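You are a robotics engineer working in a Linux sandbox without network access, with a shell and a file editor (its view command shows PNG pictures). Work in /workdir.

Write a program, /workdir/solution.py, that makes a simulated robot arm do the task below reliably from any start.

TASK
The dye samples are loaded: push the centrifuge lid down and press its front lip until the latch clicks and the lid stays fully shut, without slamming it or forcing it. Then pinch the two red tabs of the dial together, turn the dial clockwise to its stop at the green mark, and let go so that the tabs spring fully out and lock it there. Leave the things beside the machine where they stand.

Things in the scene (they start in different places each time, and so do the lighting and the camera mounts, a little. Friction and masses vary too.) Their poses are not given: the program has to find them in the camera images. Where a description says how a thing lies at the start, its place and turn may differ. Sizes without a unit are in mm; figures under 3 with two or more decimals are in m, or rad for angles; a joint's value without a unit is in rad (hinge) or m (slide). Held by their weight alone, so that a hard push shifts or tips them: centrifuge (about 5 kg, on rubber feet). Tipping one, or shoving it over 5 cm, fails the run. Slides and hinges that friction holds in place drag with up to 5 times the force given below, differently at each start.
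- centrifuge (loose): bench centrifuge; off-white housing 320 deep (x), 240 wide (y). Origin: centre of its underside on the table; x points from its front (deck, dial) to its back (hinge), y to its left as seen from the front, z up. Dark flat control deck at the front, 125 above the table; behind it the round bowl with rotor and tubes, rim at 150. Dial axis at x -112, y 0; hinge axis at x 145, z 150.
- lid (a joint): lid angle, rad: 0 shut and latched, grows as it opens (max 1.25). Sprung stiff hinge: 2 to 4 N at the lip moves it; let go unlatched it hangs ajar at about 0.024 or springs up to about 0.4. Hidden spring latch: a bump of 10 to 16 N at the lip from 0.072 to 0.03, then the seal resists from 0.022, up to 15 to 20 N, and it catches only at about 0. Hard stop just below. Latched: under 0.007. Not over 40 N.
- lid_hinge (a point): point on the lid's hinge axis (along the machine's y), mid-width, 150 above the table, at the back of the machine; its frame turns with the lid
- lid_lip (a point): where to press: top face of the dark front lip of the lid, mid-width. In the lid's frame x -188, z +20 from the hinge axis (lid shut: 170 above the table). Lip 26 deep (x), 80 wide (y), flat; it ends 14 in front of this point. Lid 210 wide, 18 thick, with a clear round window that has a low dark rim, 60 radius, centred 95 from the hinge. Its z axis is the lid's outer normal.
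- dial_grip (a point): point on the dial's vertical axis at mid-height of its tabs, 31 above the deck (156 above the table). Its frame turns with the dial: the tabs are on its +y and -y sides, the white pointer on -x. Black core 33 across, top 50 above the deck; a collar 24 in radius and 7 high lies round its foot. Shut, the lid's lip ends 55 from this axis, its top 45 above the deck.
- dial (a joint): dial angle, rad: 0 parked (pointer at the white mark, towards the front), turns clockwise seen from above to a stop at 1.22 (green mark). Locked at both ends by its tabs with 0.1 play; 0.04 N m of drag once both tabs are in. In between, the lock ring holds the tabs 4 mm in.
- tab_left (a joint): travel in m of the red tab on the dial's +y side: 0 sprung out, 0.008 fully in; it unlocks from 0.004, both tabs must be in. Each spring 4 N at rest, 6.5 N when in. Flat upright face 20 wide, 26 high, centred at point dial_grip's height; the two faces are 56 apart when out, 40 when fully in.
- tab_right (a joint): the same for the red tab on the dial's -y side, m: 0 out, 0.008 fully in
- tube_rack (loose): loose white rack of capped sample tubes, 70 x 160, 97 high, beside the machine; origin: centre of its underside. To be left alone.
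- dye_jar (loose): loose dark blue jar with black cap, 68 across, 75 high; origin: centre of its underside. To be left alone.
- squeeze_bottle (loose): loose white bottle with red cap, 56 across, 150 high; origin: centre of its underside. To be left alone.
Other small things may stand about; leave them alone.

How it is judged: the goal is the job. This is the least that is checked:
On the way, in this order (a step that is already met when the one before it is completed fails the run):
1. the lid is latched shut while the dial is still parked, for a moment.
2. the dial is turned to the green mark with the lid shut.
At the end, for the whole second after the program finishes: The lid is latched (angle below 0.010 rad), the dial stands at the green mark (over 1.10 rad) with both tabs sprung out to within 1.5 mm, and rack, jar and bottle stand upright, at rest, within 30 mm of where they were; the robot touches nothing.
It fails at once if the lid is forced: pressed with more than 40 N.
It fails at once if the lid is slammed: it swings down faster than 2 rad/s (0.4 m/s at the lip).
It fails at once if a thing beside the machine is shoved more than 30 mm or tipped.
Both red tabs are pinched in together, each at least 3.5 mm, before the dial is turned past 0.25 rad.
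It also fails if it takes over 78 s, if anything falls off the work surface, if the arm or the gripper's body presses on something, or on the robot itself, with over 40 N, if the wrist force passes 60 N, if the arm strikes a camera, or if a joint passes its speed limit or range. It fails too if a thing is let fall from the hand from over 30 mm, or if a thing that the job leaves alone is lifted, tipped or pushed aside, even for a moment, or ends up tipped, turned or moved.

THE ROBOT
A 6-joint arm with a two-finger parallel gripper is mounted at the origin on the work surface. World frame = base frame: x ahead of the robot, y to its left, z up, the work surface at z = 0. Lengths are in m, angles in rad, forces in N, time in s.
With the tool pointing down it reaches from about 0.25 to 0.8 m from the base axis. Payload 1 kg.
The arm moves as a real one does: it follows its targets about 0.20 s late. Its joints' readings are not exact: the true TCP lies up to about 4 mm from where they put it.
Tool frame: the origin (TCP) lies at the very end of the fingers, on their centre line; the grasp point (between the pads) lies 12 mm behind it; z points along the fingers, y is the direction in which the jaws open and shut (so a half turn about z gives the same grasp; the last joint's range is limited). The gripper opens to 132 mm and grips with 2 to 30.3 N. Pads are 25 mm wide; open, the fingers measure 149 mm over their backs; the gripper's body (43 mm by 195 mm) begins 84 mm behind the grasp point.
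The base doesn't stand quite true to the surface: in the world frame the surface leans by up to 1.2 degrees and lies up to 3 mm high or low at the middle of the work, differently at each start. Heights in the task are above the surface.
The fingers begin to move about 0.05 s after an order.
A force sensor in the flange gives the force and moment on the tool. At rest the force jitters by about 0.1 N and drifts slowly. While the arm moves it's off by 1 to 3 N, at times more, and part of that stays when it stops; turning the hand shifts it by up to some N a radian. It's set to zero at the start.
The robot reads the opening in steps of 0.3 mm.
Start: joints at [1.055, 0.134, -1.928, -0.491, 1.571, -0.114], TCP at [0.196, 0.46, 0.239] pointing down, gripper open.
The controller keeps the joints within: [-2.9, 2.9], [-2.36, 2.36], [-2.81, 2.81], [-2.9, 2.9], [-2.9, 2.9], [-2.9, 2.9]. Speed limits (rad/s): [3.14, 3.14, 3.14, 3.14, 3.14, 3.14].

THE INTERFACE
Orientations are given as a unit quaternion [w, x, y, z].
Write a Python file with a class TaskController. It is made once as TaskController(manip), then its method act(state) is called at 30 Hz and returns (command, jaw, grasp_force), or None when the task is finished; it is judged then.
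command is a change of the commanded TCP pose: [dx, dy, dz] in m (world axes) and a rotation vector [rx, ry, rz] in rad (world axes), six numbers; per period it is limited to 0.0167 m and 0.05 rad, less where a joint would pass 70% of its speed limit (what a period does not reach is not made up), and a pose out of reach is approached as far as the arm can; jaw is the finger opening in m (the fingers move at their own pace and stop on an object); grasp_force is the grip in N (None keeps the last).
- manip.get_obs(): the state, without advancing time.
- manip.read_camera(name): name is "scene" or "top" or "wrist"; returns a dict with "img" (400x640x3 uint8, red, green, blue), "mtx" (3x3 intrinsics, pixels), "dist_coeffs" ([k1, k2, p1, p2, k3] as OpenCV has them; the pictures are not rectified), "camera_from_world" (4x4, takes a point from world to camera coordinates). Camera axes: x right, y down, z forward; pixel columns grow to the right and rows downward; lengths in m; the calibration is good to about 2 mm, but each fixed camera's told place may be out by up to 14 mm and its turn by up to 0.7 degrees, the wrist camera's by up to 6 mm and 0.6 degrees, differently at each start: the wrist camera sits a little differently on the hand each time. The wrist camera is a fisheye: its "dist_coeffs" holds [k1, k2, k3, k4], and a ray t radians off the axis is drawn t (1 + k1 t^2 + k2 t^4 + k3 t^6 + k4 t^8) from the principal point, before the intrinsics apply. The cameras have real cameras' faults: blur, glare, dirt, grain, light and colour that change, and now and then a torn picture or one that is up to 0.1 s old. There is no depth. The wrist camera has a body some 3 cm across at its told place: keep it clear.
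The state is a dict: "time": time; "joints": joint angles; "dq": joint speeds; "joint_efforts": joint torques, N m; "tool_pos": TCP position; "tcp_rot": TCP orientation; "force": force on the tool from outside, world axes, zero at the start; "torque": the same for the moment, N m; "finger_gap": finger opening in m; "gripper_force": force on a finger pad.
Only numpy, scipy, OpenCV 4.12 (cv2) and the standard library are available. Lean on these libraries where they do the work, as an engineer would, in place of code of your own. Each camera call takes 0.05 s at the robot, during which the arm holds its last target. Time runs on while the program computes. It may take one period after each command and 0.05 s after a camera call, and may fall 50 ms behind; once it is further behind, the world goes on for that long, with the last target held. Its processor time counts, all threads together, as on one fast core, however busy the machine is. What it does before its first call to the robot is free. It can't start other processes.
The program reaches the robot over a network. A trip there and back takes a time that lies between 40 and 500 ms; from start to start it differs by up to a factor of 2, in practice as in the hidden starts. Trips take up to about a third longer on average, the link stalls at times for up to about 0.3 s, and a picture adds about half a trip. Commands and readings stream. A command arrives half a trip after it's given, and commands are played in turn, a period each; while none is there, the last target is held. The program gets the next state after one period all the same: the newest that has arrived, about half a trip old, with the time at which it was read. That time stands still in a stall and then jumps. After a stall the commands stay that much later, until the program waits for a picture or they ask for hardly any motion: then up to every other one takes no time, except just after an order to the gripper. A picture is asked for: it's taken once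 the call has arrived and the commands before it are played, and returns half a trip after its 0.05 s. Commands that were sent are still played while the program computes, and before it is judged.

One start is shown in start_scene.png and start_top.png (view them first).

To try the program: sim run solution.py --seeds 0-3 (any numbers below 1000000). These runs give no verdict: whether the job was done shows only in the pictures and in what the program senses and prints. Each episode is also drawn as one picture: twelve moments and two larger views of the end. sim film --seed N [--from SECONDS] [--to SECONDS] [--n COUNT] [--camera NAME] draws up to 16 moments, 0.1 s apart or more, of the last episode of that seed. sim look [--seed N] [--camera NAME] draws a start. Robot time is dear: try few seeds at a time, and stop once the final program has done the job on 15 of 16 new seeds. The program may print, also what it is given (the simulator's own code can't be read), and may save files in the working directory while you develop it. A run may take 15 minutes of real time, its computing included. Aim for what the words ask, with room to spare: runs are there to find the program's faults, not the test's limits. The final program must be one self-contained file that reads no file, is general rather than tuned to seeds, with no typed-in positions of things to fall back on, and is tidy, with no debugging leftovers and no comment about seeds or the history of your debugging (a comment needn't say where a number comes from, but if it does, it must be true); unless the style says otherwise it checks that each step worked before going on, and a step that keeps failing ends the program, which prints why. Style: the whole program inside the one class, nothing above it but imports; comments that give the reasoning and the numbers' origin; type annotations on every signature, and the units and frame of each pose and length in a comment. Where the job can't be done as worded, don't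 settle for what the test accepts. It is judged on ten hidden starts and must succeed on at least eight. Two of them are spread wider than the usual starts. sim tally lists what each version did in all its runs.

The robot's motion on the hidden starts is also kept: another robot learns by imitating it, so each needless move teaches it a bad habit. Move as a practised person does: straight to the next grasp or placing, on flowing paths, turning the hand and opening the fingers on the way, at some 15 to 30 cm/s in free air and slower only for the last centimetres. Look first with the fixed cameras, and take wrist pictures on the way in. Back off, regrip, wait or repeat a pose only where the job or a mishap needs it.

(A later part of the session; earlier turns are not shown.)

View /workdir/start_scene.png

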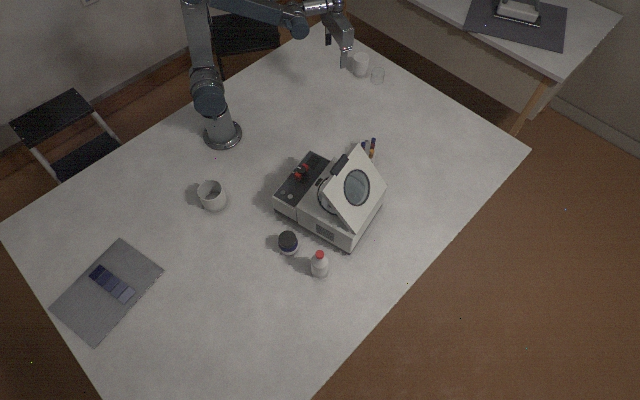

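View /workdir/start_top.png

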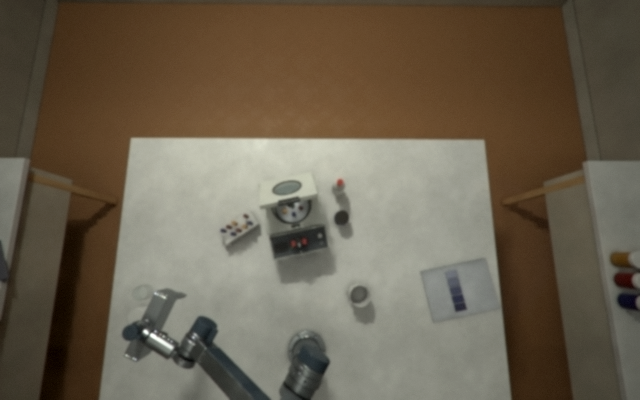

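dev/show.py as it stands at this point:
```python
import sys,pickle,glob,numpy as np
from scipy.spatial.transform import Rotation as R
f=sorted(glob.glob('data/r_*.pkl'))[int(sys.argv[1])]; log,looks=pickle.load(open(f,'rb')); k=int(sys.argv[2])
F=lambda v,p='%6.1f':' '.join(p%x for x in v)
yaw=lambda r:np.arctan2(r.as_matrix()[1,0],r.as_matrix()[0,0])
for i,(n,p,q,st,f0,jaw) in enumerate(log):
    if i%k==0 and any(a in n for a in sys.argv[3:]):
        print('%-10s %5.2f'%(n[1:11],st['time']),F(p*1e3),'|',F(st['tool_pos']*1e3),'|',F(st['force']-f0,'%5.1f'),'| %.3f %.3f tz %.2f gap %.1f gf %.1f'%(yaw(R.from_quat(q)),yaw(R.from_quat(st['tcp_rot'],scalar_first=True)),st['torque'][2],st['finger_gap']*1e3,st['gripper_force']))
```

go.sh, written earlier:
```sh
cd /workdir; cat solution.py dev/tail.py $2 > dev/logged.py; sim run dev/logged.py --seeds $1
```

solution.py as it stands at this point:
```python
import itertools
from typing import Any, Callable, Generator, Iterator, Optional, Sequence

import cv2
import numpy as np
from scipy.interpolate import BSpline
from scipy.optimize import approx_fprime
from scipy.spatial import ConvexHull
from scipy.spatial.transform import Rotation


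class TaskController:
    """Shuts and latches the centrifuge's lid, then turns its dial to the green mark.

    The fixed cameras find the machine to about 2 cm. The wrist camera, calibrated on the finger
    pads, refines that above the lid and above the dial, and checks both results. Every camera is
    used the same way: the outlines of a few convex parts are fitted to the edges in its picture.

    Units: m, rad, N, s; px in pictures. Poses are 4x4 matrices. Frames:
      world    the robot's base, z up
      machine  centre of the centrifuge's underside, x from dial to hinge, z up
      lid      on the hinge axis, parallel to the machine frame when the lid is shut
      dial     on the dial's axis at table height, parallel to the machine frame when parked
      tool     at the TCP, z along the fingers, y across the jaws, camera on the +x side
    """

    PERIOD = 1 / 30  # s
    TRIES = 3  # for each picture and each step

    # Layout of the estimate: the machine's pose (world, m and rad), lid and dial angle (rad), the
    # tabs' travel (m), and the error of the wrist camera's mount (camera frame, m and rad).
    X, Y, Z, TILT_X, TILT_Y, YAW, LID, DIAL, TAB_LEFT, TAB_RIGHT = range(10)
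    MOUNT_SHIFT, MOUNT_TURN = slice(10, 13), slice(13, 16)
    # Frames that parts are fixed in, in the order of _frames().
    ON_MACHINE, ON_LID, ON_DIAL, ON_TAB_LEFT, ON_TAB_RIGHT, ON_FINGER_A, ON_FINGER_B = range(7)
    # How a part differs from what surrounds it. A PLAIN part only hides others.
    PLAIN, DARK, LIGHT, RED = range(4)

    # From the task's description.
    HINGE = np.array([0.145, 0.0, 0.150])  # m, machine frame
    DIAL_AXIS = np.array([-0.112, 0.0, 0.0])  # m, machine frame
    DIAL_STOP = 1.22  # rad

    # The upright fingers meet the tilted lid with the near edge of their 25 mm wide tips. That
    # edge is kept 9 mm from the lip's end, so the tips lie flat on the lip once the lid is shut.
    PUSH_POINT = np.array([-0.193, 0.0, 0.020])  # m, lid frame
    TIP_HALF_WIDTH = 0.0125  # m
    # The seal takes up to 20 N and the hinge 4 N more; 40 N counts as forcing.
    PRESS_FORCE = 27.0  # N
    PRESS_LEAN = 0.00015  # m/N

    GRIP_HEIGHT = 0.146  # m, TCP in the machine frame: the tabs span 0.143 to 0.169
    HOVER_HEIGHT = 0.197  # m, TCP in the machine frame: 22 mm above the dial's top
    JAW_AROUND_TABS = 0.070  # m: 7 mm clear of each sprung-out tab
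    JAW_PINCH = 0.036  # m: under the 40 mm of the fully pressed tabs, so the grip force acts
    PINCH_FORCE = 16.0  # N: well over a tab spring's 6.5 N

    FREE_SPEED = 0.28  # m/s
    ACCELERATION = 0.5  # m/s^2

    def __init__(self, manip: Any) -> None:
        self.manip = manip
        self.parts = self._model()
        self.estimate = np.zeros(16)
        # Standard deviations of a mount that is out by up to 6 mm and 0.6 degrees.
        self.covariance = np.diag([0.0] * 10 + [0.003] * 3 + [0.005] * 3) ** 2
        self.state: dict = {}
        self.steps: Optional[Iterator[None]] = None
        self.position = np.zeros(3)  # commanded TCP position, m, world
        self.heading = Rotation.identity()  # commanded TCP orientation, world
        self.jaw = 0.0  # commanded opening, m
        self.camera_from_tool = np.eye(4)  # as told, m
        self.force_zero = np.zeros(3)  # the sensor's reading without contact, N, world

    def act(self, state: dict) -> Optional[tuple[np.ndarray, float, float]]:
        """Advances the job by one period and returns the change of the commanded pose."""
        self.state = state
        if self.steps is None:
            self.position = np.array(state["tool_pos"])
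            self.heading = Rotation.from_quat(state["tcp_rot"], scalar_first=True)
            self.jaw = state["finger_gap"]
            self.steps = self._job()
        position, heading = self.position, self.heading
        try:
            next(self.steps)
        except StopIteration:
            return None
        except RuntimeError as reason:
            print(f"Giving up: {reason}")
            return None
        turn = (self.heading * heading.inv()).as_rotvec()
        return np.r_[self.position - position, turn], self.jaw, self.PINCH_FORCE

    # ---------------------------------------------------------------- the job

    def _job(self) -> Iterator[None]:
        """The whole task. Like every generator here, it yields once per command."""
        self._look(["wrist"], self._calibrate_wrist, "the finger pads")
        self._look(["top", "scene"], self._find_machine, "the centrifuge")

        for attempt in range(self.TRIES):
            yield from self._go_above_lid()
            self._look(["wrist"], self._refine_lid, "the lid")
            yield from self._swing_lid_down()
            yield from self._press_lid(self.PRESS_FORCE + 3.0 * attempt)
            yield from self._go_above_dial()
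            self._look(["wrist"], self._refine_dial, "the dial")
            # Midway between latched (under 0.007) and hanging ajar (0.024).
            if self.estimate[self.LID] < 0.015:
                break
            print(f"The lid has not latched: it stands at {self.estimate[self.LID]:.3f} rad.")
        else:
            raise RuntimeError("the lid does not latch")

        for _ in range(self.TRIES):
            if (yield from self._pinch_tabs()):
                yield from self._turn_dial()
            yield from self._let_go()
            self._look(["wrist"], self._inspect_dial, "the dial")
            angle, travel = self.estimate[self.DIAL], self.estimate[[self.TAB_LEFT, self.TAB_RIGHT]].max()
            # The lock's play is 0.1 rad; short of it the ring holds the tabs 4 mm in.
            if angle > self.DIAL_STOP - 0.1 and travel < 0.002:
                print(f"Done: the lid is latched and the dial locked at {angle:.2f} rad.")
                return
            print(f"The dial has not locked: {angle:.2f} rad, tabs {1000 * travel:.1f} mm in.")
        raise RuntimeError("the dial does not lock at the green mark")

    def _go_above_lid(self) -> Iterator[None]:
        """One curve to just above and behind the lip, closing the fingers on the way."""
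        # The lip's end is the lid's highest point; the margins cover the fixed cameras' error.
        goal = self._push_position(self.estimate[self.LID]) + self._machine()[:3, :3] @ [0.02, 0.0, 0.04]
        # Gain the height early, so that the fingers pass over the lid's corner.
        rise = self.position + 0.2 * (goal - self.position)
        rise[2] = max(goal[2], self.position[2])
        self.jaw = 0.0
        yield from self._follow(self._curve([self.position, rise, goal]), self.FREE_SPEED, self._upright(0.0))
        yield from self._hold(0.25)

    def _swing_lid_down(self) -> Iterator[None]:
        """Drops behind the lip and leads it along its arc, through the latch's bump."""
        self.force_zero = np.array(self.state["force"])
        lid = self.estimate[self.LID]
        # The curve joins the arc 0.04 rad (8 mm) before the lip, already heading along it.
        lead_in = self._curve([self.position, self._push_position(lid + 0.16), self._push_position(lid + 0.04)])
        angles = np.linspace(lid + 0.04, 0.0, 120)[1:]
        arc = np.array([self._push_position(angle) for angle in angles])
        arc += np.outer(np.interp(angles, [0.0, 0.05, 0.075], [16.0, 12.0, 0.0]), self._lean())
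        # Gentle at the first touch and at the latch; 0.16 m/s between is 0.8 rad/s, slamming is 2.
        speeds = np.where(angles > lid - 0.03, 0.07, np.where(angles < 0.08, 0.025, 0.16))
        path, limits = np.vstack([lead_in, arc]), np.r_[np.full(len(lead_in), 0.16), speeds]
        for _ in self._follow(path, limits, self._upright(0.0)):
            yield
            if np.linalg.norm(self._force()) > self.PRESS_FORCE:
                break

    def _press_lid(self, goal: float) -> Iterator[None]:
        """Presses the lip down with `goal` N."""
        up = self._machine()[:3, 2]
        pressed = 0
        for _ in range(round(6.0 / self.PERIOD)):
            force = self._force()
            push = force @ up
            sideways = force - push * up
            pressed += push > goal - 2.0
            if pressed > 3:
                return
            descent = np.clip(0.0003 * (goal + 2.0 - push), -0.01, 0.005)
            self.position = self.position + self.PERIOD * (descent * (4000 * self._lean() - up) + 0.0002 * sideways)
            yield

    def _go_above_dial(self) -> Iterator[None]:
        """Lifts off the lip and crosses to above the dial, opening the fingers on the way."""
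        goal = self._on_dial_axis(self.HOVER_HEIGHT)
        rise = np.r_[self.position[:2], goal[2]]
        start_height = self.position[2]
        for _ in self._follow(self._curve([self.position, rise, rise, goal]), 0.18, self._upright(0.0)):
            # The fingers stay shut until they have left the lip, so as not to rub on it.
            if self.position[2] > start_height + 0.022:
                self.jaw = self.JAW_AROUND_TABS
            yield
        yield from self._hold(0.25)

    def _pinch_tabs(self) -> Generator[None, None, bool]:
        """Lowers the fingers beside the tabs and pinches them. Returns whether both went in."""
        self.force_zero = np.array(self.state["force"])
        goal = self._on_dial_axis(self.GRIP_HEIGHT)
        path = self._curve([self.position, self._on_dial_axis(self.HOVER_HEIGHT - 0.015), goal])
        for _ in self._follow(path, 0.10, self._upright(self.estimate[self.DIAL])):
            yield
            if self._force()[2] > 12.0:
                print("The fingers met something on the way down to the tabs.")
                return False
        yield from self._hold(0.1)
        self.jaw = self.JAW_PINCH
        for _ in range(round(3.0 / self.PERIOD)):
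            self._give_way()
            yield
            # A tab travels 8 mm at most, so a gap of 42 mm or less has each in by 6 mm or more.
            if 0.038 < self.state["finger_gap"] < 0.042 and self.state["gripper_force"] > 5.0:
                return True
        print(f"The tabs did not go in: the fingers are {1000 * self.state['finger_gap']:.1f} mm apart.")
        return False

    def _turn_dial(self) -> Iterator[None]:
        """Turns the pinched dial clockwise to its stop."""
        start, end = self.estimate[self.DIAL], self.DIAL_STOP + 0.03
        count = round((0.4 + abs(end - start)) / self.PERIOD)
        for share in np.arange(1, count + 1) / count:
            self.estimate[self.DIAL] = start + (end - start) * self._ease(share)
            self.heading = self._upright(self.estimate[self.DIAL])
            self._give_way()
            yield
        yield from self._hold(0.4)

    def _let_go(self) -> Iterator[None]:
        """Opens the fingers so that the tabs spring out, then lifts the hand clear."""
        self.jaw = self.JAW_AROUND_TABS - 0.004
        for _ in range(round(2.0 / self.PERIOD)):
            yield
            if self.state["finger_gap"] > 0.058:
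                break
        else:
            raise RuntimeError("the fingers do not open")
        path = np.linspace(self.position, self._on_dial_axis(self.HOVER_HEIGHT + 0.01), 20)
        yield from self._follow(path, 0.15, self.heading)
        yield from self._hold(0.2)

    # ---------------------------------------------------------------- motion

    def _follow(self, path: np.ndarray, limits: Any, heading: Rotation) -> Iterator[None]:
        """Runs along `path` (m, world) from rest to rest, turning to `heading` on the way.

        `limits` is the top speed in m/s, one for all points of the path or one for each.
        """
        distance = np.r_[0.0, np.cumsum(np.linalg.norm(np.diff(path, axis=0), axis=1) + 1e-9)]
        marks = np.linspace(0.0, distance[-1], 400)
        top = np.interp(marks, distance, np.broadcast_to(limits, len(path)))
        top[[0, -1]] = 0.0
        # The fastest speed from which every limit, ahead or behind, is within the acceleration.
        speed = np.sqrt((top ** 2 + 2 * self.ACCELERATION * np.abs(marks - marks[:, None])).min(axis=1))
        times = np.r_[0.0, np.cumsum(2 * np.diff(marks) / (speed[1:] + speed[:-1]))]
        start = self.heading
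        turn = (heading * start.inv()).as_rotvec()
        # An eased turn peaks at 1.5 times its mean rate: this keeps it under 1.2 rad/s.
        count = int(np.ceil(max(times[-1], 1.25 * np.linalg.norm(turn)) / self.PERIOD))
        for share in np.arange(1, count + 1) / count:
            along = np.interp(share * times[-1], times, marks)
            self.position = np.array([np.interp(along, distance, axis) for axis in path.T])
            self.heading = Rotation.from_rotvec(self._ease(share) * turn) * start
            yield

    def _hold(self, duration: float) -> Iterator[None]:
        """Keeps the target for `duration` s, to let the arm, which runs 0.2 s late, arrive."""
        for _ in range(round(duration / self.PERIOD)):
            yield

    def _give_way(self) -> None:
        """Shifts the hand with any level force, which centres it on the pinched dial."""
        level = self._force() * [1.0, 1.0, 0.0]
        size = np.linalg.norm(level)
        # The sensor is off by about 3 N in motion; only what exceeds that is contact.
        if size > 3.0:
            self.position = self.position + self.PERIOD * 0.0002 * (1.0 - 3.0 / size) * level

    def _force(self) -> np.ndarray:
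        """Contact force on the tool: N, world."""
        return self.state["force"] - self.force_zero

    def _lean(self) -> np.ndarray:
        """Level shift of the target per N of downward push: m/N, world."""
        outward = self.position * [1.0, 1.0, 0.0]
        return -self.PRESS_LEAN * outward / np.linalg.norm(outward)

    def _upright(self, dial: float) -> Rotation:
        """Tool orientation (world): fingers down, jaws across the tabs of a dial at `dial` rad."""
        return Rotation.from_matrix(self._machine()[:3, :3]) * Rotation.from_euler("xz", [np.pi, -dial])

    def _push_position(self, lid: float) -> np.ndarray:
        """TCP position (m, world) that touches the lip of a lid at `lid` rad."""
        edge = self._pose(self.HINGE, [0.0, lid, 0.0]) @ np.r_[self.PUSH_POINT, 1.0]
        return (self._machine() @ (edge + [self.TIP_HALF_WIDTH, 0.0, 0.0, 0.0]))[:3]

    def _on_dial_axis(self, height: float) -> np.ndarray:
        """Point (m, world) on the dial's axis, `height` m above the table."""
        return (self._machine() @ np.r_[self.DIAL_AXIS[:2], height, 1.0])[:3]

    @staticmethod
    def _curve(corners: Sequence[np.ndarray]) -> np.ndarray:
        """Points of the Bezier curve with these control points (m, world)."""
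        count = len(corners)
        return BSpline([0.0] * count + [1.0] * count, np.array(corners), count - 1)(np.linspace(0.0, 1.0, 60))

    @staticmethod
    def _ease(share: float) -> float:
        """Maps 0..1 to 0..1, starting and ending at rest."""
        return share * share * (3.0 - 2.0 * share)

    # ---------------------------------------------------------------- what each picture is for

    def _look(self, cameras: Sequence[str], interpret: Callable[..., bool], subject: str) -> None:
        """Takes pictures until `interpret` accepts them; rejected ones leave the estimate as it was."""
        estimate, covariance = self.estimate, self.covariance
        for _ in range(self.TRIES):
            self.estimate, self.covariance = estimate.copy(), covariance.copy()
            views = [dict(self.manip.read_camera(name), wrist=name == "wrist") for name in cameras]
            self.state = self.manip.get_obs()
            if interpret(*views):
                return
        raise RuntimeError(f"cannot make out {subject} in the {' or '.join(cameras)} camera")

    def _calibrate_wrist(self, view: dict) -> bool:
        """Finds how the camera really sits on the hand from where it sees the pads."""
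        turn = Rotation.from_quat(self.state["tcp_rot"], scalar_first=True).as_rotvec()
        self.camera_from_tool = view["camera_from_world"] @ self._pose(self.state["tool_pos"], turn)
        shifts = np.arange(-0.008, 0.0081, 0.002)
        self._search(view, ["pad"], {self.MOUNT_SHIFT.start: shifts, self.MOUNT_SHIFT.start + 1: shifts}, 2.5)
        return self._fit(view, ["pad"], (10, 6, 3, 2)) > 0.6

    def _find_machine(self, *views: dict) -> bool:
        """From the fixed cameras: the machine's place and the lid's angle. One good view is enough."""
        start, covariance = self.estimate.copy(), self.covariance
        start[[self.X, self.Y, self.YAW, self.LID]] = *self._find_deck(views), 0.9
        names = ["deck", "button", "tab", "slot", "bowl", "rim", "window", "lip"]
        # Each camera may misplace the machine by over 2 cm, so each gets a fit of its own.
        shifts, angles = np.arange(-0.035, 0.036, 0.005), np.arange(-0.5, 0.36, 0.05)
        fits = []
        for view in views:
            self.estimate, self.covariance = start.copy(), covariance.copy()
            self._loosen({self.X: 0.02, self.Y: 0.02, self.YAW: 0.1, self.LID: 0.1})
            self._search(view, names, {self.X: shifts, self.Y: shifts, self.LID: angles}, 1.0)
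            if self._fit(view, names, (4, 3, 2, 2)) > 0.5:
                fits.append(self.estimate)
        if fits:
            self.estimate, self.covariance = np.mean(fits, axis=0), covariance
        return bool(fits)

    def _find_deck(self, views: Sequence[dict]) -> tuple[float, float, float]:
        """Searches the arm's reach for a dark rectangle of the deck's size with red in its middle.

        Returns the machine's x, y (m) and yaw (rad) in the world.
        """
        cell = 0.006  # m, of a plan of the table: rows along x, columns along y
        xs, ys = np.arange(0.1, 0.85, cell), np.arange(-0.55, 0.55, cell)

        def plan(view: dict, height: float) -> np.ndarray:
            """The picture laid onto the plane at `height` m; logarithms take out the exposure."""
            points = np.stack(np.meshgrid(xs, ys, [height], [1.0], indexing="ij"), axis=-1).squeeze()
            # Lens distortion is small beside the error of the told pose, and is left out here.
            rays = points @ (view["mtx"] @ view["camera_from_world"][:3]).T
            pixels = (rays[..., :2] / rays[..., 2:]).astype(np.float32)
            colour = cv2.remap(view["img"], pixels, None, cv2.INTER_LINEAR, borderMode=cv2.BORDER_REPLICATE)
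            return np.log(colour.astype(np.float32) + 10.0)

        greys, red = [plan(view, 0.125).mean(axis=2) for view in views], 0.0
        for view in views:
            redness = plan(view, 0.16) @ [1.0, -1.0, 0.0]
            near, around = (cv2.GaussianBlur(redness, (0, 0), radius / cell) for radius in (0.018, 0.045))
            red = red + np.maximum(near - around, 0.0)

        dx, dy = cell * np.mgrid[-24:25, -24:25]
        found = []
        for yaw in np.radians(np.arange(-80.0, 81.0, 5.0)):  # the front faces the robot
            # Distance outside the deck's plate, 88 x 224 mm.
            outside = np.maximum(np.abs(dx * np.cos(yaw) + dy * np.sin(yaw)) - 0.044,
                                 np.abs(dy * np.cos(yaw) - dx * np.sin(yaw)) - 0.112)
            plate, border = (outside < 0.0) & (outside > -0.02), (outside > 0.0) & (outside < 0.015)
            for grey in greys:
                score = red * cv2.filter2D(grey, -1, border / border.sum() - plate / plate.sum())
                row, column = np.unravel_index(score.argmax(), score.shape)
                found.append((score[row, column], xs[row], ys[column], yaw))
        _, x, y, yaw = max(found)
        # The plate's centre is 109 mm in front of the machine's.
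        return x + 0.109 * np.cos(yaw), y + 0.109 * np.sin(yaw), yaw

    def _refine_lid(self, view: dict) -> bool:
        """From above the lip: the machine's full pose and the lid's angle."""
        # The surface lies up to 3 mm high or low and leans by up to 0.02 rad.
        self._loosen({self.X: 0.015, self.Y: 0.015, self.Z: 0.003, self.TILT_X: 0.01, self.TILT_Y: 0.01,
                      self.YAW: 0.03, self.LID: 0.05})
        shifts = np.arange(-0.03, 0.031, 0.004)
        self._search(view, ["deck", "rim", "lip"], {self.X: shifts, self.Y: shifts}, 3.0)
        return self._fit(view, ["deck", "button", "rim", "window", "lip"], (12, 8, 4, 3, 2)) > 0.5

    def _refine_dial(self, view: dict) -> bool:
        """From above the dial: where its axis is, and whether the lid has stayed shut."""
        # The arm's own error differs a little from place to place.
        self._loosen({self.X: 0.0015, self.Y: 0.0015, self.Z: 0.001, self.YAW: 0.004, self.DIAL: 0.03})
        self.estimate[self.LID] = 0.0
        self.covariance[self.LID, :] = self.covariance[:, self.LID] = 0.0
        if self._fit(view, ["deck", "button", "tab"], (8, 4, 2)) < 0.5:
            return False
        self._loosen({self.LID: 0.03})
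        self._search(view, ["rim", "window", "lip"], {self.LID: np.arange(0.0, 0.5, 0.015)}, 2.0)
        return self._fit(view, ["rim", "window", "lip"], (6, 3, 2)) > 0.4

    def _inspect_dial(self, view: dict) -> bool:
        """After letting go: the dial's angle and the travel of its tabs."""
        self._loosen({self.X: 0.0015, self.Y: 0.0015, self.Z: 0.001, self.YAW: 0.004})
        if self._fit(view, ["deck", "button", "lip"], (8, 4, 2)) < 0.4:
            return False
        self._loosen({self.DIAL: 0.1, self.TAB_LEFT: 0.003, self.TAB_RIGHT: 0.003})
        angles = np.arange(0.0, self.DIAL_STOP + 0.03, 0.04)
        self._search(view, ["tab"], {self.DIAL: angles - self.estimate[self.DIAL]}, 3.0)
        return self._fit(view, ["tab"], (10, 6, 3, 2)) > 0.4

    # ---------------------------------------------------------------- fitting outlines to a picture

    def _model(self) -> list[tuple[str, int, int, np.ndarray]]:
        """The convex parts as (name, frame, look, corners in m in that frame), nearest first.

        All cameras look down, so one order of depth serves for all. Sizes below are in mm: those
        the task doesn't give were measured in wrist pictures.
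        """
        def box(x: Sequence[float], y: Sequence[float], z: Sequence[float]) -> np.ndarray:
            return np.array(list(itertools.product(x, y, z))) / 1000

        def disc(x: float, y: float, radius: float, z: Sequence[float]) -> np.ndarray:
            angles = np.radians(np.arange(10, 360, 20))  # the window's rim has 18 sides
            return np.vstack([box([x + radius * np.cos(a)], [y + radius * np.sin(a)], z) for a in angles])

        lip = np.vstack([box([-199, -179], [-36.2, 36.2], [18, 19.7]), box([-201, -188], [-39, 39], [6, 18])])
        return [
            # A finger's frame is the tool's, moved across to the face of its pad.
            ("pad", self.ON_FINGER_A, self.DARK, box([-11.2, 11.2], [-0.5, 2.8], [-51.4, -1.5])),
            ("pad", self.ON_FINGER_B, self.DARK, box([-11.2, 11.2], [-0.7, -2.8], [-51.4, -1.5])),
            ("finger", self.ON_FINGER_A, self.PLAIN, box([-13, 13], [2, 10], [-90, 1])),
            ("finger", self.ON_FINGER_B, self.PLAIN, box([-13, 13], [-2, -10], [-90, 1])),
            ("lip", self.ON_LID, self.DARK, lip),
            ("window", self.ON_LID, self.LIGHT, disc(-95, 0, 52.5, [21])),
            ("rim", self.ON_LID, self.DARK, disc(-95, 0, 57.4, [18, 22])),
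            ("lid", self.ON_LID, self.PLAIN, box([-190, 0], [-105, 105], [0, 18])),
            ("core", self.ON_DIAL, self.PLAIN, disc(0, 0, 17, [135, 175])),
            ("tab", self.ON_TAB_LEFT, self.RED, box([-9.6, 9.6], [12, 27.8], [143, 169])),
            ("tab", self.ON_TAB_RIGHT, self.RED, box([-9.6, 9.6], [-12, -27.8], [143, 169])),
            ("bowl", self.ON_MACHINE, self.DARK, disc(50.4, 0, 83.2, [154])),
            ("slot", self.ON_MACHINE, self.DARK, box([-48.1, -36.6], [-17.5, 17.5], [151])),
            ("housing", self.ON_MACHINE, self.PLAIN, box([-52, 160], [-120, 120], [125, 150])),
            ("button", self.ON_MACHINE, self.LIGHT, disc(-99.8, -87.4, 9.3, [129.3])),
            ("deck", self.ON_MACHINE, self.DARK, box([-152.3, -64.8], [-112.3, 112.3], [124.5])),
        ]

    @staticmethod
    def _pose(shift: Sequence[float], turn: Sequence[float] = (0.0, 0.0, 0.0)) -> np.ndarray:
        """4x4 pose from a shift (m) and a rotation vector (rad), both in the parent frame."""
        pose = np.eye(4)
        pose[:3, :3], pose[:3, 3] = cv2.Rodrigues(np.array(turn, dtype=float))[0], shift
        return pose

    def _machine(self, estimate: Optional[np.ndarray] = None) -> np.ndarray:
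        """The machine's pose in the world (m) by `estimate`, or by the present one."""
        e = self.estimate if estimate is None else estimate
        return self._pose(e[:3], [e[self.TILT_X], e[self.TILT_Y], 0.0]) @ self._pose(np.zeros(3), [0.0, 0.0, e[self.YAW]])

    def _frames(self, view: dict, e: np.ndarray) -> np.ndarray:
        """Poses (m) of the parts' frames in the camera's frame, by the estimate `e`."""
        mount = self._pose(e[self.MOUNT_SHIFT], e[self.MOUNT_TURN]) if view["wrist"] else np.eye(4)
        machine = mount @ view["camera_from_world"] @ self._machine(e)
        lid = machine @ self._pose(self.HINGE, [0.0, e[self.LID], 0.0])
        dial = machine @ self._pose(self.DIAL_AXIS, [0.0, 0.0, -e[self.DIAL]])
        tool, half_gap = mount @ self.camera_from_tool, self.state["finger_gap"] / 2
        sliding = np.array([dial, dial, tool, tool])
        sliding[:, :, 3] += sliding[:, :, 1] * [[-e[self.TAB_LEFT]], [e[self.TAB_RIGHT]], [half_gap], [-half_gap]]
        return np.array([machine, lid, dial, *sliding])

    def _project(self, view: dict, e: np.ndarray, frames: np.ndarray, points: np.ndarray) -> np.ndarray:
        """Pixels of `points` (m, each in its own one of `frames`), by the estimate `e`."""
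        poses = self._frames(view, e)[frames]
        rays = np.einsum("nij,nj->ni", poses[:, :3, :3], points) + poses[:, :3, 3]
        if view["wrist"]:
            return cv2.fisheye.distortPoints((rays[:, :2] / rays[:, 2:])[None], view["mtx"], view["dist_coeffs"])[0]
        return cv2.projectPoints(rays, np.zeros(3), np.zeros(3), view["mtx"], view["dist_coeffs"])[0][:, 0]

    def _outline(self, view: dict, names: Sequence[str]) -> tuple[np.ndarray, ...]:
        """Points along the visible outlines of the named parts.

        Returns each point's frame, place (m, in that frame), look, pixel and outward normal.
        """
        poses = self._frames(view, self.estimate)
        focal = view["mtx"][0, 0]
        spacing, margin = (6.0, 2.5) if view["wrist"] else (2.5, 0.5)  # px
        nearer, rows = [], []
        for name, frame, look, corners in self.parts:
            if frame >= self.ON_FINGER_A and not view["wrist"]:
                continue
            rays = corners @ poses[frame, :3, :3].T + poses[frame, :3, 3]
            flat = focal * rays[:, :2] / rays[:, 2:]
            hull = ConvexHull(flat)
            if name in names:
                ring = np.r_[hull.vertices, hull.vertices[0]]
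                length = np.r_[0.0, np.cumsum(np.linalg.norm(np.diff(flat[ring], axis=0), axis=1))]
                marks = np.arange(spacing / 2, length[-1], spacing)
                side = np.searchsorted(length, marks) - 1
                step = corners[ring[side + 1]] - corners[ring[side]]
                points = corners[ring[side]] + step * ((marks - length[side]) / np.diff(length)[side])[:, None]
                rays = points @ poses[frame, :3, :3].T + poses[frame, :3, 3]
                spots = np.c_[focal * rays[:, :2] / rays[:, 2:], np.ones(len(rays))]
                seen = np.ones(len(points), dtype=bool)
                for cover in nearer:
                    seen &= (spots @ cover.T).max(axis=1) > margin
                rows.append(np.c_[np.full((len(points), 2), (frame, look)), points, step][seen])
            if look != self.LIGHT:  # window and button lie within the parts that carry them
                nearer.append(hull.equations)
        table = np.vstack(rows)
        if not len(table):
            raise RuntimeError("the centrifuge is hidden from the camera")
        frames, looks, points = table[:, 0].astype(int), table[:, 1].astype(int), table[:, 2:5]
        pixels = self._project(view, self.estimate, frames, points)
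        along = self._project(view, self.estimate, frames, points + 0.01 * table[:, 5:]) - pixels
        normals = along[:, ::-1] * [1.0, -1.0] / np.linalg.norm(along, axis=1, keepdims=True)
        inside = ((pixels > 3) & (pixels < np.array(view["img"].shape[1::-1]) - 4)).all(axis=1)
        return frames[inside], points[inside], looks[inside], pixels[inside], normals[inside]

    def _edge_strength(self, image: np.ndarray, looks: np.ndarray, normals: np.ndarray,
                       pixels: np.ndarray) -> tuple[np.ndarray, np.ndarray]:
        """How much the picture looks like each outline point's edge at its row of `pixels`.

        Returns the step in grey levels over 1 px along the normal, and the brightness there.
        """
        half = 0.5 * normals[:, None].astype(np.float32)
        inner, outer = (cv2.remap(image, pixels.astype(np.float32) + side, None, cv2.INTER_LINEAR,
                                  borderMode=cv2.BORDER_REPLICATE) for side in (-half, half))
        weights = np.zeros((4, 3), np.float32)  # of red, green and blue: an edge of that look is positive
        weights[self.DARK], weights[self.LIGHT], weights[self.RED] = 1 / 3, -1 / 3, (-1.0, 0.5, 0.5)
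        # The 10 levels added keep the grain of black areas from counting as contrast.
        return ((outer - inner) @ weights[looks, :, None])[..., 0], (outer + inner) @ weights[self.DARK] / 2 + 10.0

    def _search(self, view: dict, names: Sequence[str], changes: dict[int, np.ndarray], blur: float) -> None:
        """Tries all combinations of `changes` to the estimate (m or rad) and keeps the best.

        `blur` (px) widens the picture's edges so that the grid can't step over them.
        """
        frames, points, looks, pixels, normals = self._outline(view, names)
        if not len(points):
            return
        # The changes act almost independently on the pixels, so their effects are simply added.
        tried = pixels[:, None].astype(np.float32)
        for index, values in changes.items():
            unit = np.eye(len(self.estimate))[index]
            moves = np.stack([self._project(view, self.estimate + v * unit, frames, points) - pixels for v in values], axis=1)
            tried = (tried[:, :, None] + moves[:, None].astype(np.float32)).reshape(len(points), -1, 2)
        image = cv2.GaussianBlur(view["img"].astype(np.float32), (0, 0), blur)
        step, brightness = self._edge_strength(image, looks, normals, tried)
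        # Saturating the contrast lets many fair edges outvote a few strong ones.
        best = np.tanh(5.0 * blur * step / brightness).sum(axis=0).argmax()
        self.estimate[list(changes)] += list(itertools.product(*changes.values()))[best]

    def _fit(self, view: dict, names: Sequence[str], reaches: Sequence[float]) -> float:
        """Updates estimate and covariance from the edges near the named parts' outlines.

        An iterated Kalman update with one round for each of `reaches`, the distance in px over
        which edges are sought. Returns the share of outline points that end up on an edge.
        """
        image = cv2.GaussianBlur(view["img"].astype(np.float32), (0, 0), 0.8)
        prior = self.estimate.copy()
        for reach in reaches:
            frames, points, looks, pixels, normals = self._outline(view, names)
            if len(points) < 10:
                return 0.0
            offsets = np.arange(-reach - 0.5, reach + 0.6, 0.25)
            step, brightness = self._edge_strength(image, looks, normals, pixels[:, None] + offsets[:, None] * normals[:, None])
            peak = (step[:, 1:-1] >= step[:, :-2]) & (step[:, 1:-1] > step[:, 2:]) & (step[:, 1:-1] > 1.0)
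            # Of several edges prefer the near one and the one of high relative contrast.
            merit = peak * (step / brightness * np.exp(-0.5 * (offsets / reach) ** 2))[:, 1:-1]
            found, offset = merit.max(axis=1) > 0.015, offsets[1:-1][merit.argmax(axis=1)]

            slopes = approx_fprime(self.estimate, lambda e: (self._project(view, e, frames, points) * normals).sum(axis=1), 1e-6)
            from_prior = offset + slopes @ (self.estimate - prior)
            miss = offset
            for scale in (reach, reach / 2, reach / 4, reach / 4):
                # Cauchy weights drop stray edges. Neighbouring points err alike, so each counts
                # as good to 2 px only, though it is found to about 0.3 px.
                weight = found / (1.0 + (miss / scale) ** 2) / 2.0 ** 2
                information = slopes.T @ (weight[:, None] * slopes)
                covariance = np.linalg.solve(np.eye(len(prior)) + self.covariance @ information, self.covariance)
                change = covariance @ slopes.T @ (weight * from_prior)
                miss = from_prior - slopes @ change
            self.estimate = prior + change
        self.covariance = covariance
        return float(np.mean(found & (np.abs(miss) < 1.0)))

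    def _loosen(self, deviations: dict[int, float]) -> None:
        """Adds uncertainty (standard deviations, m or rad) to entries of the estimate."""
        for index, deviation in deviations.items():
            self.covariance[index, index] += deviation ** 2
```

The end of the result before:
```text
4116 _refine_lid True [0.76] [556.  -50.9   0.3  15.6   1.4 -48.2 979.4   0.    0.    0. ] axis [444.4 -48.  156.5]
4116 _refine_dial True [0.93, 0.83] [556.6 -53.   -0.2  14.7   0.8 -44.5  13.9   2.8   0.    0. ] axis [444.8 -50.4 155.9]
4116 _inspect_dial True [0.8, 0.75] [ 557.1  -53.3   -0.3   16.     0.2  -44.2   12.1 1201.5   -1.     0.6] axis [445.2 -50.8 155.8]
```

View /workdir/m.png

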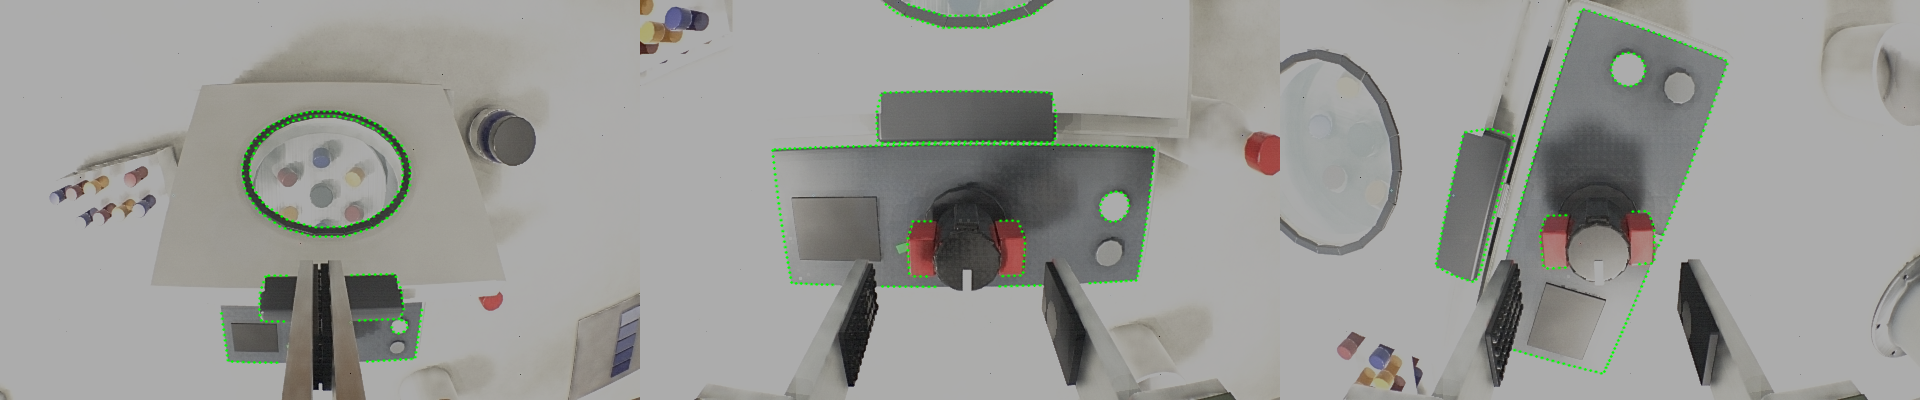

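```bash
cd /workdir; python3 - <<'E'
s=open('solution.py').read()
s=s.replace('''    PRESS_LEAN = 0.00015  # m/N
''','''    # Pressing down bends the arm up and outwards by this much (m/N, measured on the lip). Unless
    # the target makes up for both, the tips rub outwards about as hard as they press.
    BEND_UP, BEND_OUT = 0.00037, 0.00025
''')
a=s.index("        arc += np.outer"); b=s.index("    def _pinch_tabs")
s=s[:a]+'''        # The push to expect: 12 N on the bump, and at the shut lid 20 N, half of what is allowed.
        arc -= np.outer(np.interp(angles, [0.0, 0.05, 0.075], [20.0, 12.0, 0.0]), self._bend(arc[-1]))
        # Gentle at the latch and at the first touch; 0.16 m/s between is 0.8 rad/s, slamming is 2.
        speeds = np.select([angles < 0.08, angles > lid - 0.03], [0.025, 0.07], 0.16)
        path, limits = np.vstack([lead_in, arc]), np.r_[np.full(len(lead_in), 0.16), speeds]
        for _ in self._follow(path, limits, self._upright(0.0)):
            yield
            if np.linalg.norm(self._force()) > self.PRESS_FORCE:
                break

    def _press_lid(self, goal: float) -> Iterator[None]:
        """Builds the push on the lip up to `goal` N, giving way sideways."""
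        up = self._machine()[:3, 2]
        for _ in range(round(5.0 / self.PERIOD)):
            force = self._force()
            push = force @ up
            # The readings are about half a second behind, so the push will still grow a little.
            if push > goal - 2.0:
                yield from self._hold(0.15)
                return
            # N/s; with that delay, a time constant of about a second does not overshoot.
            rate = min(0.9 * (goal + 1.0 - push), 8.0)
            self.position = self.position + self.PERIOD * (0.0002 * (force - push * up) - rate * self._bend(self.position))
            yield

    def _go_above_dial(self) -> Iterator[None]:
        """Eases off the lip and crosses to above the dial, opening the fingers on the way."""
        goal = self._on_dial_axis(self.HOVER_HEIGHT)
        # Undoing the arm's bend first lets the tips leave the lip without dragging over it.
        unloaded = self._push_position(0.0)
        rise = unloaded + 0.02 * self._bend(unloaded) / self.BEND_UP
        crossing = self._curve([unloaded, rise, np.r_[unloaded[:2], goal[2] + 0.005], goal])
        for _ in self._follow(np.vstack([self.position, crossing]), 0.18, self._upright(0.0)):
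            if self.position[2] > unloaded[2] + 0.02:
                self.jaw = self.JAW_AROUND_TABS
            yield
        yield from self._hold(0.25)

'''+s[b:]
a=s.index("    def _lean("); b=s.index("    def _upright")
s=s[:a]+'''    def _bend(self, position: np.ndarray) -> np.ndarray:
        """How the tips at `position` (m, world) give under a downward push: m/N, world."""
        return np.r_[self.BEND_OUT * position[:2] / np.linalg.norm(position[:2]), self.BEND_UP]

'''+s[b:]
s=s.replace('''        """Shifts the hand with any level force, which centres it on the pinched dial."""
        level = self._force() * [1.0, 1.0, 0.0]
        size = np.linalg.norm(level)
        # The sensor is off by about 3 N in motion; only what exceeds that is contact.
        if size > 3.0:
            self.position = self.position + self.PERIOD * 0.0002 * (1.0 - 3.0 / size) * level
''','''        """Shifts the hand with the force on it, which centres it on the pinched dial."""
        force = self._force()
        size = np.linalg.norm(force)
        # Turning the hand shifts the sensor's zero by about 5 N; only what exceeds that is contact.
        if size > 5.0:
            self.position = self.position + self.PERIOD * 0.0002 * (1.0 - 5.0 / size) * force
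''')
s=s.replace("        yield from self._hold(0.1)\n        self.jaw = self.JAW_PINCH","        yield from self._hold(0.25)\n        self.jaw = self.JAW_PINCH")
open('solution.py','w').write(s)
E
cat > dev/ajar.py <<'E'
Logged=TaskController
class TaskController(Logged):
    n=0
    def _swing_lid_down(s):
        s.n+=1
        for _ in super()._swing_lid_down():
            yield
            if s.n==1 and s.position[2]<s._push_position(0)[2]-0.0005: break
    def _press_lid(s,g):
        if s.n==1: yield from s._hold(.6)
        else: yield from super()._press_lid(g)
E
sh dev/go.sh 1-2 dev/ajar.py; python3 dev/show.py -1 4 swing press above_ pinch | cut -c1-90
```

```text
seed 1: ran (21.11 s, 0.51 s of it while the program computed)
  peaks (forces smoothed over 0.04 s; joint_speed as a share of its limit): {'wrist_N': 30.12, 'joint_speed': 0.36}
  printed:
      0.2 _calibrate_wrist True [0.98] 0.0 0.0 0.0 0.0 0.0 0.0 0.0 0.0 0.0 0.0 -5.0 3.7 -1.7 -0.6 -1.5 -3.4 cpu 0.08
      0.7 _find_machine True [0.77, 0.92] 596.4 55.0 0.0 0.0 -0.0 -53.7 938.9 0.0 0.0 0.0 -5.0 3.7 -1.7 -0.6 -1.5 -3.4 cpu 0.91
      4.4 _refine_lid True [0.76] 593.3 48.4 -2.0 3.6 15.6 -56.9 943.6 0.0 0.0 0.0 -4.9 3.3 -1.6 -3.5 -1.8 -3.4 cpu 0.06
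      9.0 _refine_dial True [0.95, 0.75] 593.7 46.4 -2.0 2.4 15.9 -54.3 22.4 -4.1 0.0 0.0 -4.5 3.2 -1.5 -4.0 -3.9 -2.3 cpu 0.09
    The lid has not latched: it stands at 0.022 rad.
     10.5 _refine_lid True [0.77] 593.1 47.1 -2.4 5.1 21.6 -54.3 21.3 -4.1 0.0 0.0 -4.5 3.2 -1.5 -4.1 -3.9 -2.3 cpu 0.10
     14.8 _refine_dial True [0.97, 0.87] 593.1 46.6 -2.6 4.3 20.1 -54.2 6.2 1.8 0.0 0.0 -4.4 3.1 -1.5 -4.4 -4.0 -2.2 cpu 0.08
     19.7 _inspect_dial True [0.93, 0.97] 593.2 46.3 -2.4 4.4 19.6 -54.5 8.0 1225.3 -0.4 0.5 -4.4 3.1 -1.5 -4.8 -4.0 -2.2 cpu 0.09
    Done: the lid is latched and the dial locked at 1.23 rad.
    /workdir/data/r_1799217116911028777.pkl
seed 2: ran (15.86 s, 0.53 s of it while the program computed)
  peaks (forces smoothed over 0.04 s; joint_speed as a share of its limit): {'wrist_N': 15.43, 'joint_speed': 0.35}
  printed:
      0.3 _calibrate_wrist True [0.94] 0.0 0.0 0.0 0.0 0.0 0.0 0.0 0.0 0.0 0.0 -0.3 5.3 0.5 0.2 1.3 2.9 cpu 0.08
      0.7 _find_machine True [0.73, 0.95] 550.8 -35.3 0.0 -0.0 -0.0 20.1 999.1 0.0 0.0 0.0 -0.3 5.3 0.5 0.2 1.3 2.9 cpu 0.95
      4.7 _refine_lid True [0.81] 544.0 -39.9 -2.1 12.6 1.9 19.7 1011.5 0.0 0.0 0.0 -0.0 5.3 0.5 0.3 -0.6 3.0 cpu 0.10
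      9.5 _refine_dial True [0.96, 0.73] 544.6 -41.0 -2.9 12.5 -0.6 22.1 14.7 -1.5 0.0 0.0 0.3 5.2 0.5 -0.8 -2.0 3.6 cpu 0.06
     14.4 _inspect_dial True [0.9, 1.0] 544.4 -40.7 -2.3 14.7 -1.3 22.4 19.3 1221.5 -0.4 0.8 -0.0 5.0 0.6 -2.0 -0.3 3.8 cpu 0.08
    Done: the lid is latched and the dial locked at 1.22 rad.
    /workdir/data/r_1799217110070200374.pkl
seed 1 drawn, picture: /workdir/pics/film_16_1.png
seed 2 drawn, picture: /workdir/pics/film_16_2.png
2 run
go_above_l  0.00  195.6  459.3  238.0 |  195.2  459.7  237.6 |   0.0   0.0   0.0 | 1.169 1
go_above_l  1.17  199.1  456.3  242.3 |  195.2  459.7  237.6 |  -0.2   0.2   0.1 | 1.157 1
go_above_l  1.30  208.3  448.6  252.0 |  195.3  459.7  237.6 |  -0.0  -0.1   0.1 | 1.132 1
go_above_l  1.43  223.7  435.5  265.6 |  195.6  458.2  237.6 |   0.3   0.9  -0.5 | 1.095 1
go_above_l  1.57  245.9  416.5  281.2 |  201.7  453.3  244.8 |  -0.2   0.9  -0.9 | 1.047 1
go_above_l  1.69  272.1  394.3  295.5 |  212.0  445.8  255.6 |  -0.4   0.5  -0.2 | 0.990 1
go_above_l  1.82  299.0  371.4  307.3 |  228.2  432.5  268.9 |  -0.4   1.1   0.8 | 0.924 1
go_above_l  1.97  326.4  348.1  317.0 |  252.1  412.8  284.7 |  -0.6   1.8   0.4 | 0.852 1
go_above_l  2.10  354.1  324.5  325.1 |  277.8  391.3  298.4 |  -0.6   0.4  -0.2 | 0.775 0
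go_above_l  2.22  382.0  300.8  331.9 |  301.1  371.4  308.5 |   0.0   0.1  -0.6 | 0.694 0
go_above_l  2.36  410.0  277.0  337.6 |  330.1  346.7  318.9 |  -1.1   0.0   0.5 | 0.610 0
go_above_l  2.50  438.2  253.0  342.3 |  359.1  321.5  329.4 |  -1.0   0.4  -0.1 | 0.526 0
go_above_l  2.62  466.4  229.0  346.2 |  385.0  299.2  337.3 |  -1.7   0.6   1.1 | 0.442 0
go_above_l  2.76  494.7  205.0  349.3 |  412.8  275.3  342.8 |  -2.4  -0.6   1.5 | 0.361 0
go_above_l  2.89  523.0  180.9  351.9 |  440.8  251.4  347.5 |  -2.8   0.4   0.2 | 0.282 0
go_above_l  3.03  551.3  156.8  353.9 |  470.7  225.9  351.8 |  -1.7  -0.4  -0.5 | 0.209 0
go_above_l  3.17  579.6  132.7  355.5 |  498.9  201.8  355.1 |  -3.0  -0.1   0.1 | 0.141 0
go_above_l  3.30  608.0  108.6  356.5 |  527.1  177.8  357.7 |  -3.3   0.1  -0.6 | 0.082 0
go_above_l  3.43  634.7   85.9  357.2 |  555.4  153.6  359.9 |  -2.4  -0.4   0.7 | 0.031 0
go_above_l  3.57  654.9   68.7  357.5 |  583.7  129.5  361.6 |  -4.2  -0.3  -1.1 | -0.009 
go_above_l  3.70  668.4   57.2  357.5 |  611.7  105.6  362.8 |  -3.6  -0.3  -1.2 | -0.037 
go_above_l  3.83  674.9   51.6  357.5 |  635.0   85.5  363.3 |  -3.0  -0.3  -0.9 | -0.052 
go_above_l  3.97  675.9   50.8  357.6 |  655.2   67.8  363.4 |  -4.0   0.2  -1.6 | -0.054 
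go_above_l  4.08  675.9   50.8  357.6 |  666.3   58.1  363.4 |  -3.5   0.4  -0.6 | -0.054 
swing_lid_  4.47  676.3   50.5  356.5 |  675.6   51.7  359.5 |  -0.0  -0.0  -0.1 | -0.054 
swing_lid_  4.60  678.6   48.2  348.4 |  675.9   51.7  359.1 |   0.3  -0.1   0.1 | -0.054 
swing_lid_  4.74  678.3   44.4  331.4 |  676.1   51.6  358.4 |   0.5   0.2   0.3 | -0.054 
swing_lid_  4.88  667.2   43.3  319.5 |  678.6   50.1  356.7 |   0.9   0.0   1.7 | -0.054 
swing_lid_  4.98  658.5   43.8  314.9 |  680.0   47.7  347.2 |   0.1  -0.9   1.8 | -0.054 
swing_lid_  5.14  649.7   44.4  309.7 |  673.9   44.5  323.0 |   1.6  -0.0   0.3 | -0.054 
swing_lid_  5.27  635.1   45.2  299.5 |  665.6   44.0  315.0 |   0.8   0.4  -0.2 | -0.054 
swing_lid_  5.39  619.0   46.2  285.7 |  657.9   44.1  310.8 |   0.7  -0.2   0.2 | -0.055 
swing_lid_  5.54  604.5   47.0  270.2 |  646.4   44.4  303.7 |   4.4   1.7   2.1 | -0.055 
swing_lid_  5.66  591.8   47.8  253.2 |  633.7   44.7  294.4 |   3.1   2.8   2.1 | -0.055 
swing_lid_  5.80  581.0   48.5  234.9 |  619.0   45.1  281.3 |   2.8   2.4   2.4 | -0.055 
swing_lid_  5.94  572.2   49.0  215.5 |  604.5   45.4  265.2 |   1.5   2.6   3.2 | -0.056 
swing_lid_  6.08  566.0   49.4  196.7 |  592.3   45.7  248.1 |   1.4   2.3   4.7 | -0.056 
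swing_lid_  6.20  563.3   49.6  185.1 |  582.5   46.0  230.8 |  -0.2   3.9   4.4 | -0.056 
swing_lid_  6.34  562.0   49.6  181.0 |  574.1   46.1  213.2 |   2.9   0.9   2.1 | -0.056 
swing_lid_  6.47  560.7   49.5  177.9 |  568.8   46.2  198.5 |   4.6   1.0   1.8 | -0.056 
swing_lid_  6.60  559.5   49.5  174.9 |  565.5   46.6  188.5 |   3.4  -1.4   2.5 | -0.056 
swing_lid_  6.74  558.4   49.4  171.7 |  563.1   47.8  182.8 |   2.7  -2.5   3.5 | -0.057 
swing_lid_  6.86  557.5   49.4  168.5 |  562.3   48.4  180.4 |   0.1  -3.2  10.7 | -0.057 
press_lid   6.98  557.3   49.4  167.7 |  562.1   48.5  179.2 |   0.5  -3.9  12.3 | -0.057 
press_lid   7.13  557.3   49.4  167.7 |  561.6   48.5  176.5 |  -0.2  -4.0  14.6 | -0.057 
press_lid   7.27  557.3   49.4  167.7 |  561.1   48.5  174.1 |   3.8  -4.4  10.0 | -0.057 
press_lid   7.41  557.3   49.4  167.7 |  560.7   48.5  172.4 |   6.0  -3.6   8.3 | -0.057 
go_above_d  7.54  557.5   49.4  167.8 |  560.7   48.5  172.4 |   5.1  -3.4   8.7 | -0.057 
go_above_d  7.67  562.2   50.0  171.2 |  560.7   48.5  172.4 |   5.7  -3.3   8.3 | -0.057 
go_above_d  7.81  564.1   50.5  185.1 |  560.7   48.5  172.3 |   5.6  -3.3   8.4 | -0.057 
go_above_d  7.94  545.2   51.2  195.3 |  560.7   48.5  171.4 |   2.4  -4.7  10.4 | -0.057 
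go_above_d  8.07  522.1   52.1  197.6 |  559.9   49.9  172.2 |   0.3   0.7   0.4 | -0.057 
go_above_d  8.20  501.3   53.2  197.6 |  557.0   51.2  183.7 |   1.4   1.1  -0.2 | -0.057 
go_above_d  8.34  488.8   53.8  197.0 |  540.4   52.1  195.1 |   1.0  -0.7   0.3 | -0.057 
go_above_d  8.47  484.6   54.1  196.7 |  519.1   53.1  196.5 |   0.6  -0.0   0.5 | -0.057 
go_above_d  8.60  484.6   54.1  196.7 |  501.1   54.0  196.9 |   0.1   1.1   0.1 | -0.057 
go_above_d  8.73  484.6   54.1  196.7 |  490.3   54.6  196.9 |   1.0   0.0  -0.1 | -0.057 
go_above_l  9.13  488.2   53.8  199.2 |  485.2   54.7  197.4 |   0.7  -0.2   0.3 | -0.057 
go_above_l  9.27  500.3   52.9  204.4 |  485.1   54.7  197.6 |   0.9   0.0   0.4 | -0.056 
go_above_l  9.39  521.8   51.3  209.0 |  485.1   54.7  197.7 |   0.3  -0.0  -0.3 | -0.056 
go_above_l  9.53  548.9   49.2  211.6 |  492.7   54.7  203.8 |  -0.6   0.3   0.2 | -0.055 
go_above_l  9.67  568.7   47.7  212.4 |  507.5   54.6  208.5 |   0.6  -0.2   0.1 | -0.055 
go_above_l  9.80  579.7   46.9  212.5 |  529.6   54.2  212.4 |   0.2  -0.5   1.7 | -0.054 
go_above_l  9.93  582.1   46.7  212.5 |  552.9   52.7  214.5 |   0.9  -0.0   0.1 | -0.054 
go_above_l 10.04  582.1   46.7  212.5 |  567.3   51.7  214.9 |   1.6  -0.4   0.9 | -0.054 
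swing_lid_ 10.20  581.9   46.7  212.3 |  578.6   50.5  214.7 |   0.6  -0.0  -0.1 | -0.054 
swing_lid_ 10.67  577.1   47.0  208.1 |  582.3   47.4  213.6 |  -0.1   0.2  -0.1 | -0.054 
swing_lid_ 10.80  568.7   47.6  195.7 |  582.3   47.3  213.5 |  -0.1  -0.0  -0.1 | -0.054 
swing_lid_ 10.92  563.7   48.0  182.2 |  582.2   47.3  212.9 |   0.4   0.2   0.3 | -0.054 
swing_lid_ 11.07  561.1   47.8  176.8 |  575.3   47.4  202.7 |  -0.4  -0.2   0.3 | -0.054 
swing_lid_ 11.20  559.9   47.8  173.8 |  567.9   47.5  191.4 |  -0.6  -0.5  -0.0 | -0.054 
swing_lid_ 11.33  558.9   47.8  170.6 |  563.8   47.6  184.5 |  -0.1   0.3   0.1 | -0.054 
swing_lid_ 11.46  558.1   47.8  167.5 |  562.1   47.6  180.2 |   0.1  -0.4   0.2 | -0.054 
swing_lid_ 11.59  557.2   47.7  164.3 |  560.5   47.7  175.5 |  -0.4  -0.1  -0.1 | -0.054 
swing_lid_ 11.72  556.4   47.7  161.2 |  559.4   47.9  171.6 |  -0.3  -0.6   1.2 | -0.054 
press_lid  11.86  555.9   47.7  160.7 |  559.4   48.0  170.6 |  -9.0  -0.9  12.9 | -0.054 
press_lid  12.00  555.4   47.6  160.3 |  559.1   48.0  168.3 | -10.6  -1.3  18.2 | -0.054 
press_lid  12.12  554.8   47.6  159.9 |  559.1   48.0  167.6 | -13.6  -1.1  22.4 | -0.054 
press_lid  12.27  554.2   47.6  159.5 |  559.0   48.0  167.3 | -13.3  -0.8  23.4 | -0.054 
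press_lid  12.40  553.6   47.5  159.2 |  559.0   48.0  167.1 | -12.3  -1.1  24.5 | -0.054 
press_lid  12.53  553.1   47.5  158.9 |  558.9   48.0  166.8 | -11.2  -0.8  25.3 | -0.054 
press_lid  12.67  552.6   47.5  158.7 |  558.9   48.0  166.6 | -10.0  -0.4  26.2 | -0.054 
press_lid  12.80  552.2   47.4  158.5 |  558.8   48.0  166.5 |  -8.9  -0.6  26.5 | -0.054 
press_lid  12.92  551.9   47.4  158.3 |  558.8   48.0  166.3 |  -7.9  -0.6  26.9 | -0.054 
press_lid  13.07  551.5   47.4  158.2 |  558.8   48.0  166.2 |  -6.9  -0.8  27.8 | -0.054 
press_lid  13.20  551.5   47.4  158.1 |  558.8   48.0  166.1 |  -6.9  -1.0  28.9 | -0.054 
go_above_d 13.33  553.2   47.5  159.9 |  558.7   48.0  166.0 |  -6.4  -0.6  29.7 | -0.054 
go_above_d 13.46  560.9   48.1  167.9 |  558.7   48.0  165.9 |  -4.8  -0.7  28.7 | -0.054 
go_above_d 13.60  564.1   48.8  186.3 |  558.7   48.0  165.9 |  -4.2  -0.6  28.1 | -0.054 
go_above_d 13.73  542.9   49.6  196.1 |  558.9   48.0  167.2 |  -8.1  -0.4  19.6 | -0.054 
go_above_d 13.85  519.0   50.5  198.0 |  559.7   48.1  170.4 |   0.4   0.4  -1.0 | -0.054 
go_above_d 13.99  499.1   51.5  197.7 |  556.2   48.2  183.8 |   1.7  -0.7  -0.1 | -0.054 
go_above_d 14.13  488.0   52.0  197.2 |  538.1   48.5  194.8 |   0.6  -0.4  -0.0 | -0.054 
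go_above_d 14.27  485.5   52.2  197.0 |  515.4   49.2  196.2 |  -0.4  -0.6  -0.1 | -0.054 
go_above_d 14.40  485.5   52.2  197.0 |  498.6   50.1  196.5 |  -0.5   0.0   0.3 | -0.054 
pinch_tabs 14.53  485.5   52.2  196.7 |  489.7   51.0  196.7 |  -0.5   0.6  -0.3 | -0.054 
pinch_tabs 14.92  485.3   52.1  190.4 |  486.1   52.6  197.7 |  -0.4   0.7  -0.0 | -0.055 
pinch_tabs 15.05  485.0   52.0  177.8 |  486.0   52.6  197.8 |  -0.6   0.4  -0.1 | -0.055 
pinch_tabs 15.19  484.6   52.0  164.8 |  486.4   52.7  197.2 |  -0.5  -0.1   0.2 | -0.055 
pinch_tabs 15.32  484.4   52.0  152.2 |  486.0   52.7  188.7 |  -0.3  -0.2  -0.3 | -0.056 
pinch_tabs 15.46  484.2   52.1  145.9 |  485.3   52.7  175.8 |  -0.6  -0.4   0.3 | -0.056 
pinch_tabs 15.53  484.2   52.1  145.6 |  485.1   52.7  168.4 |  -0.7   0.7  -0.0 | -0.056 
pinch_tabs 15.72  484.2   52.1  145.6 |  484.3   52.7  152.2 |  -0.9   0.3  -0.5 | -0.056 
pinch_tabs 15.86  484.2   52.1  145.6 |  484.3   52.7  147.9 |  -1.3   0.3  -0.2 | -0.056 
pinch_tabs 15.98  484.2   52.1  145.6 |  484.7   52.7  147.4 |  -1.2   0.2   0.0 | -0.056 
pinch_tabs 16.12  484.2   52.1  145.6 |  484.8   52.4  147.3 |  -2.6  -0.0   2.6 | -0.056
```

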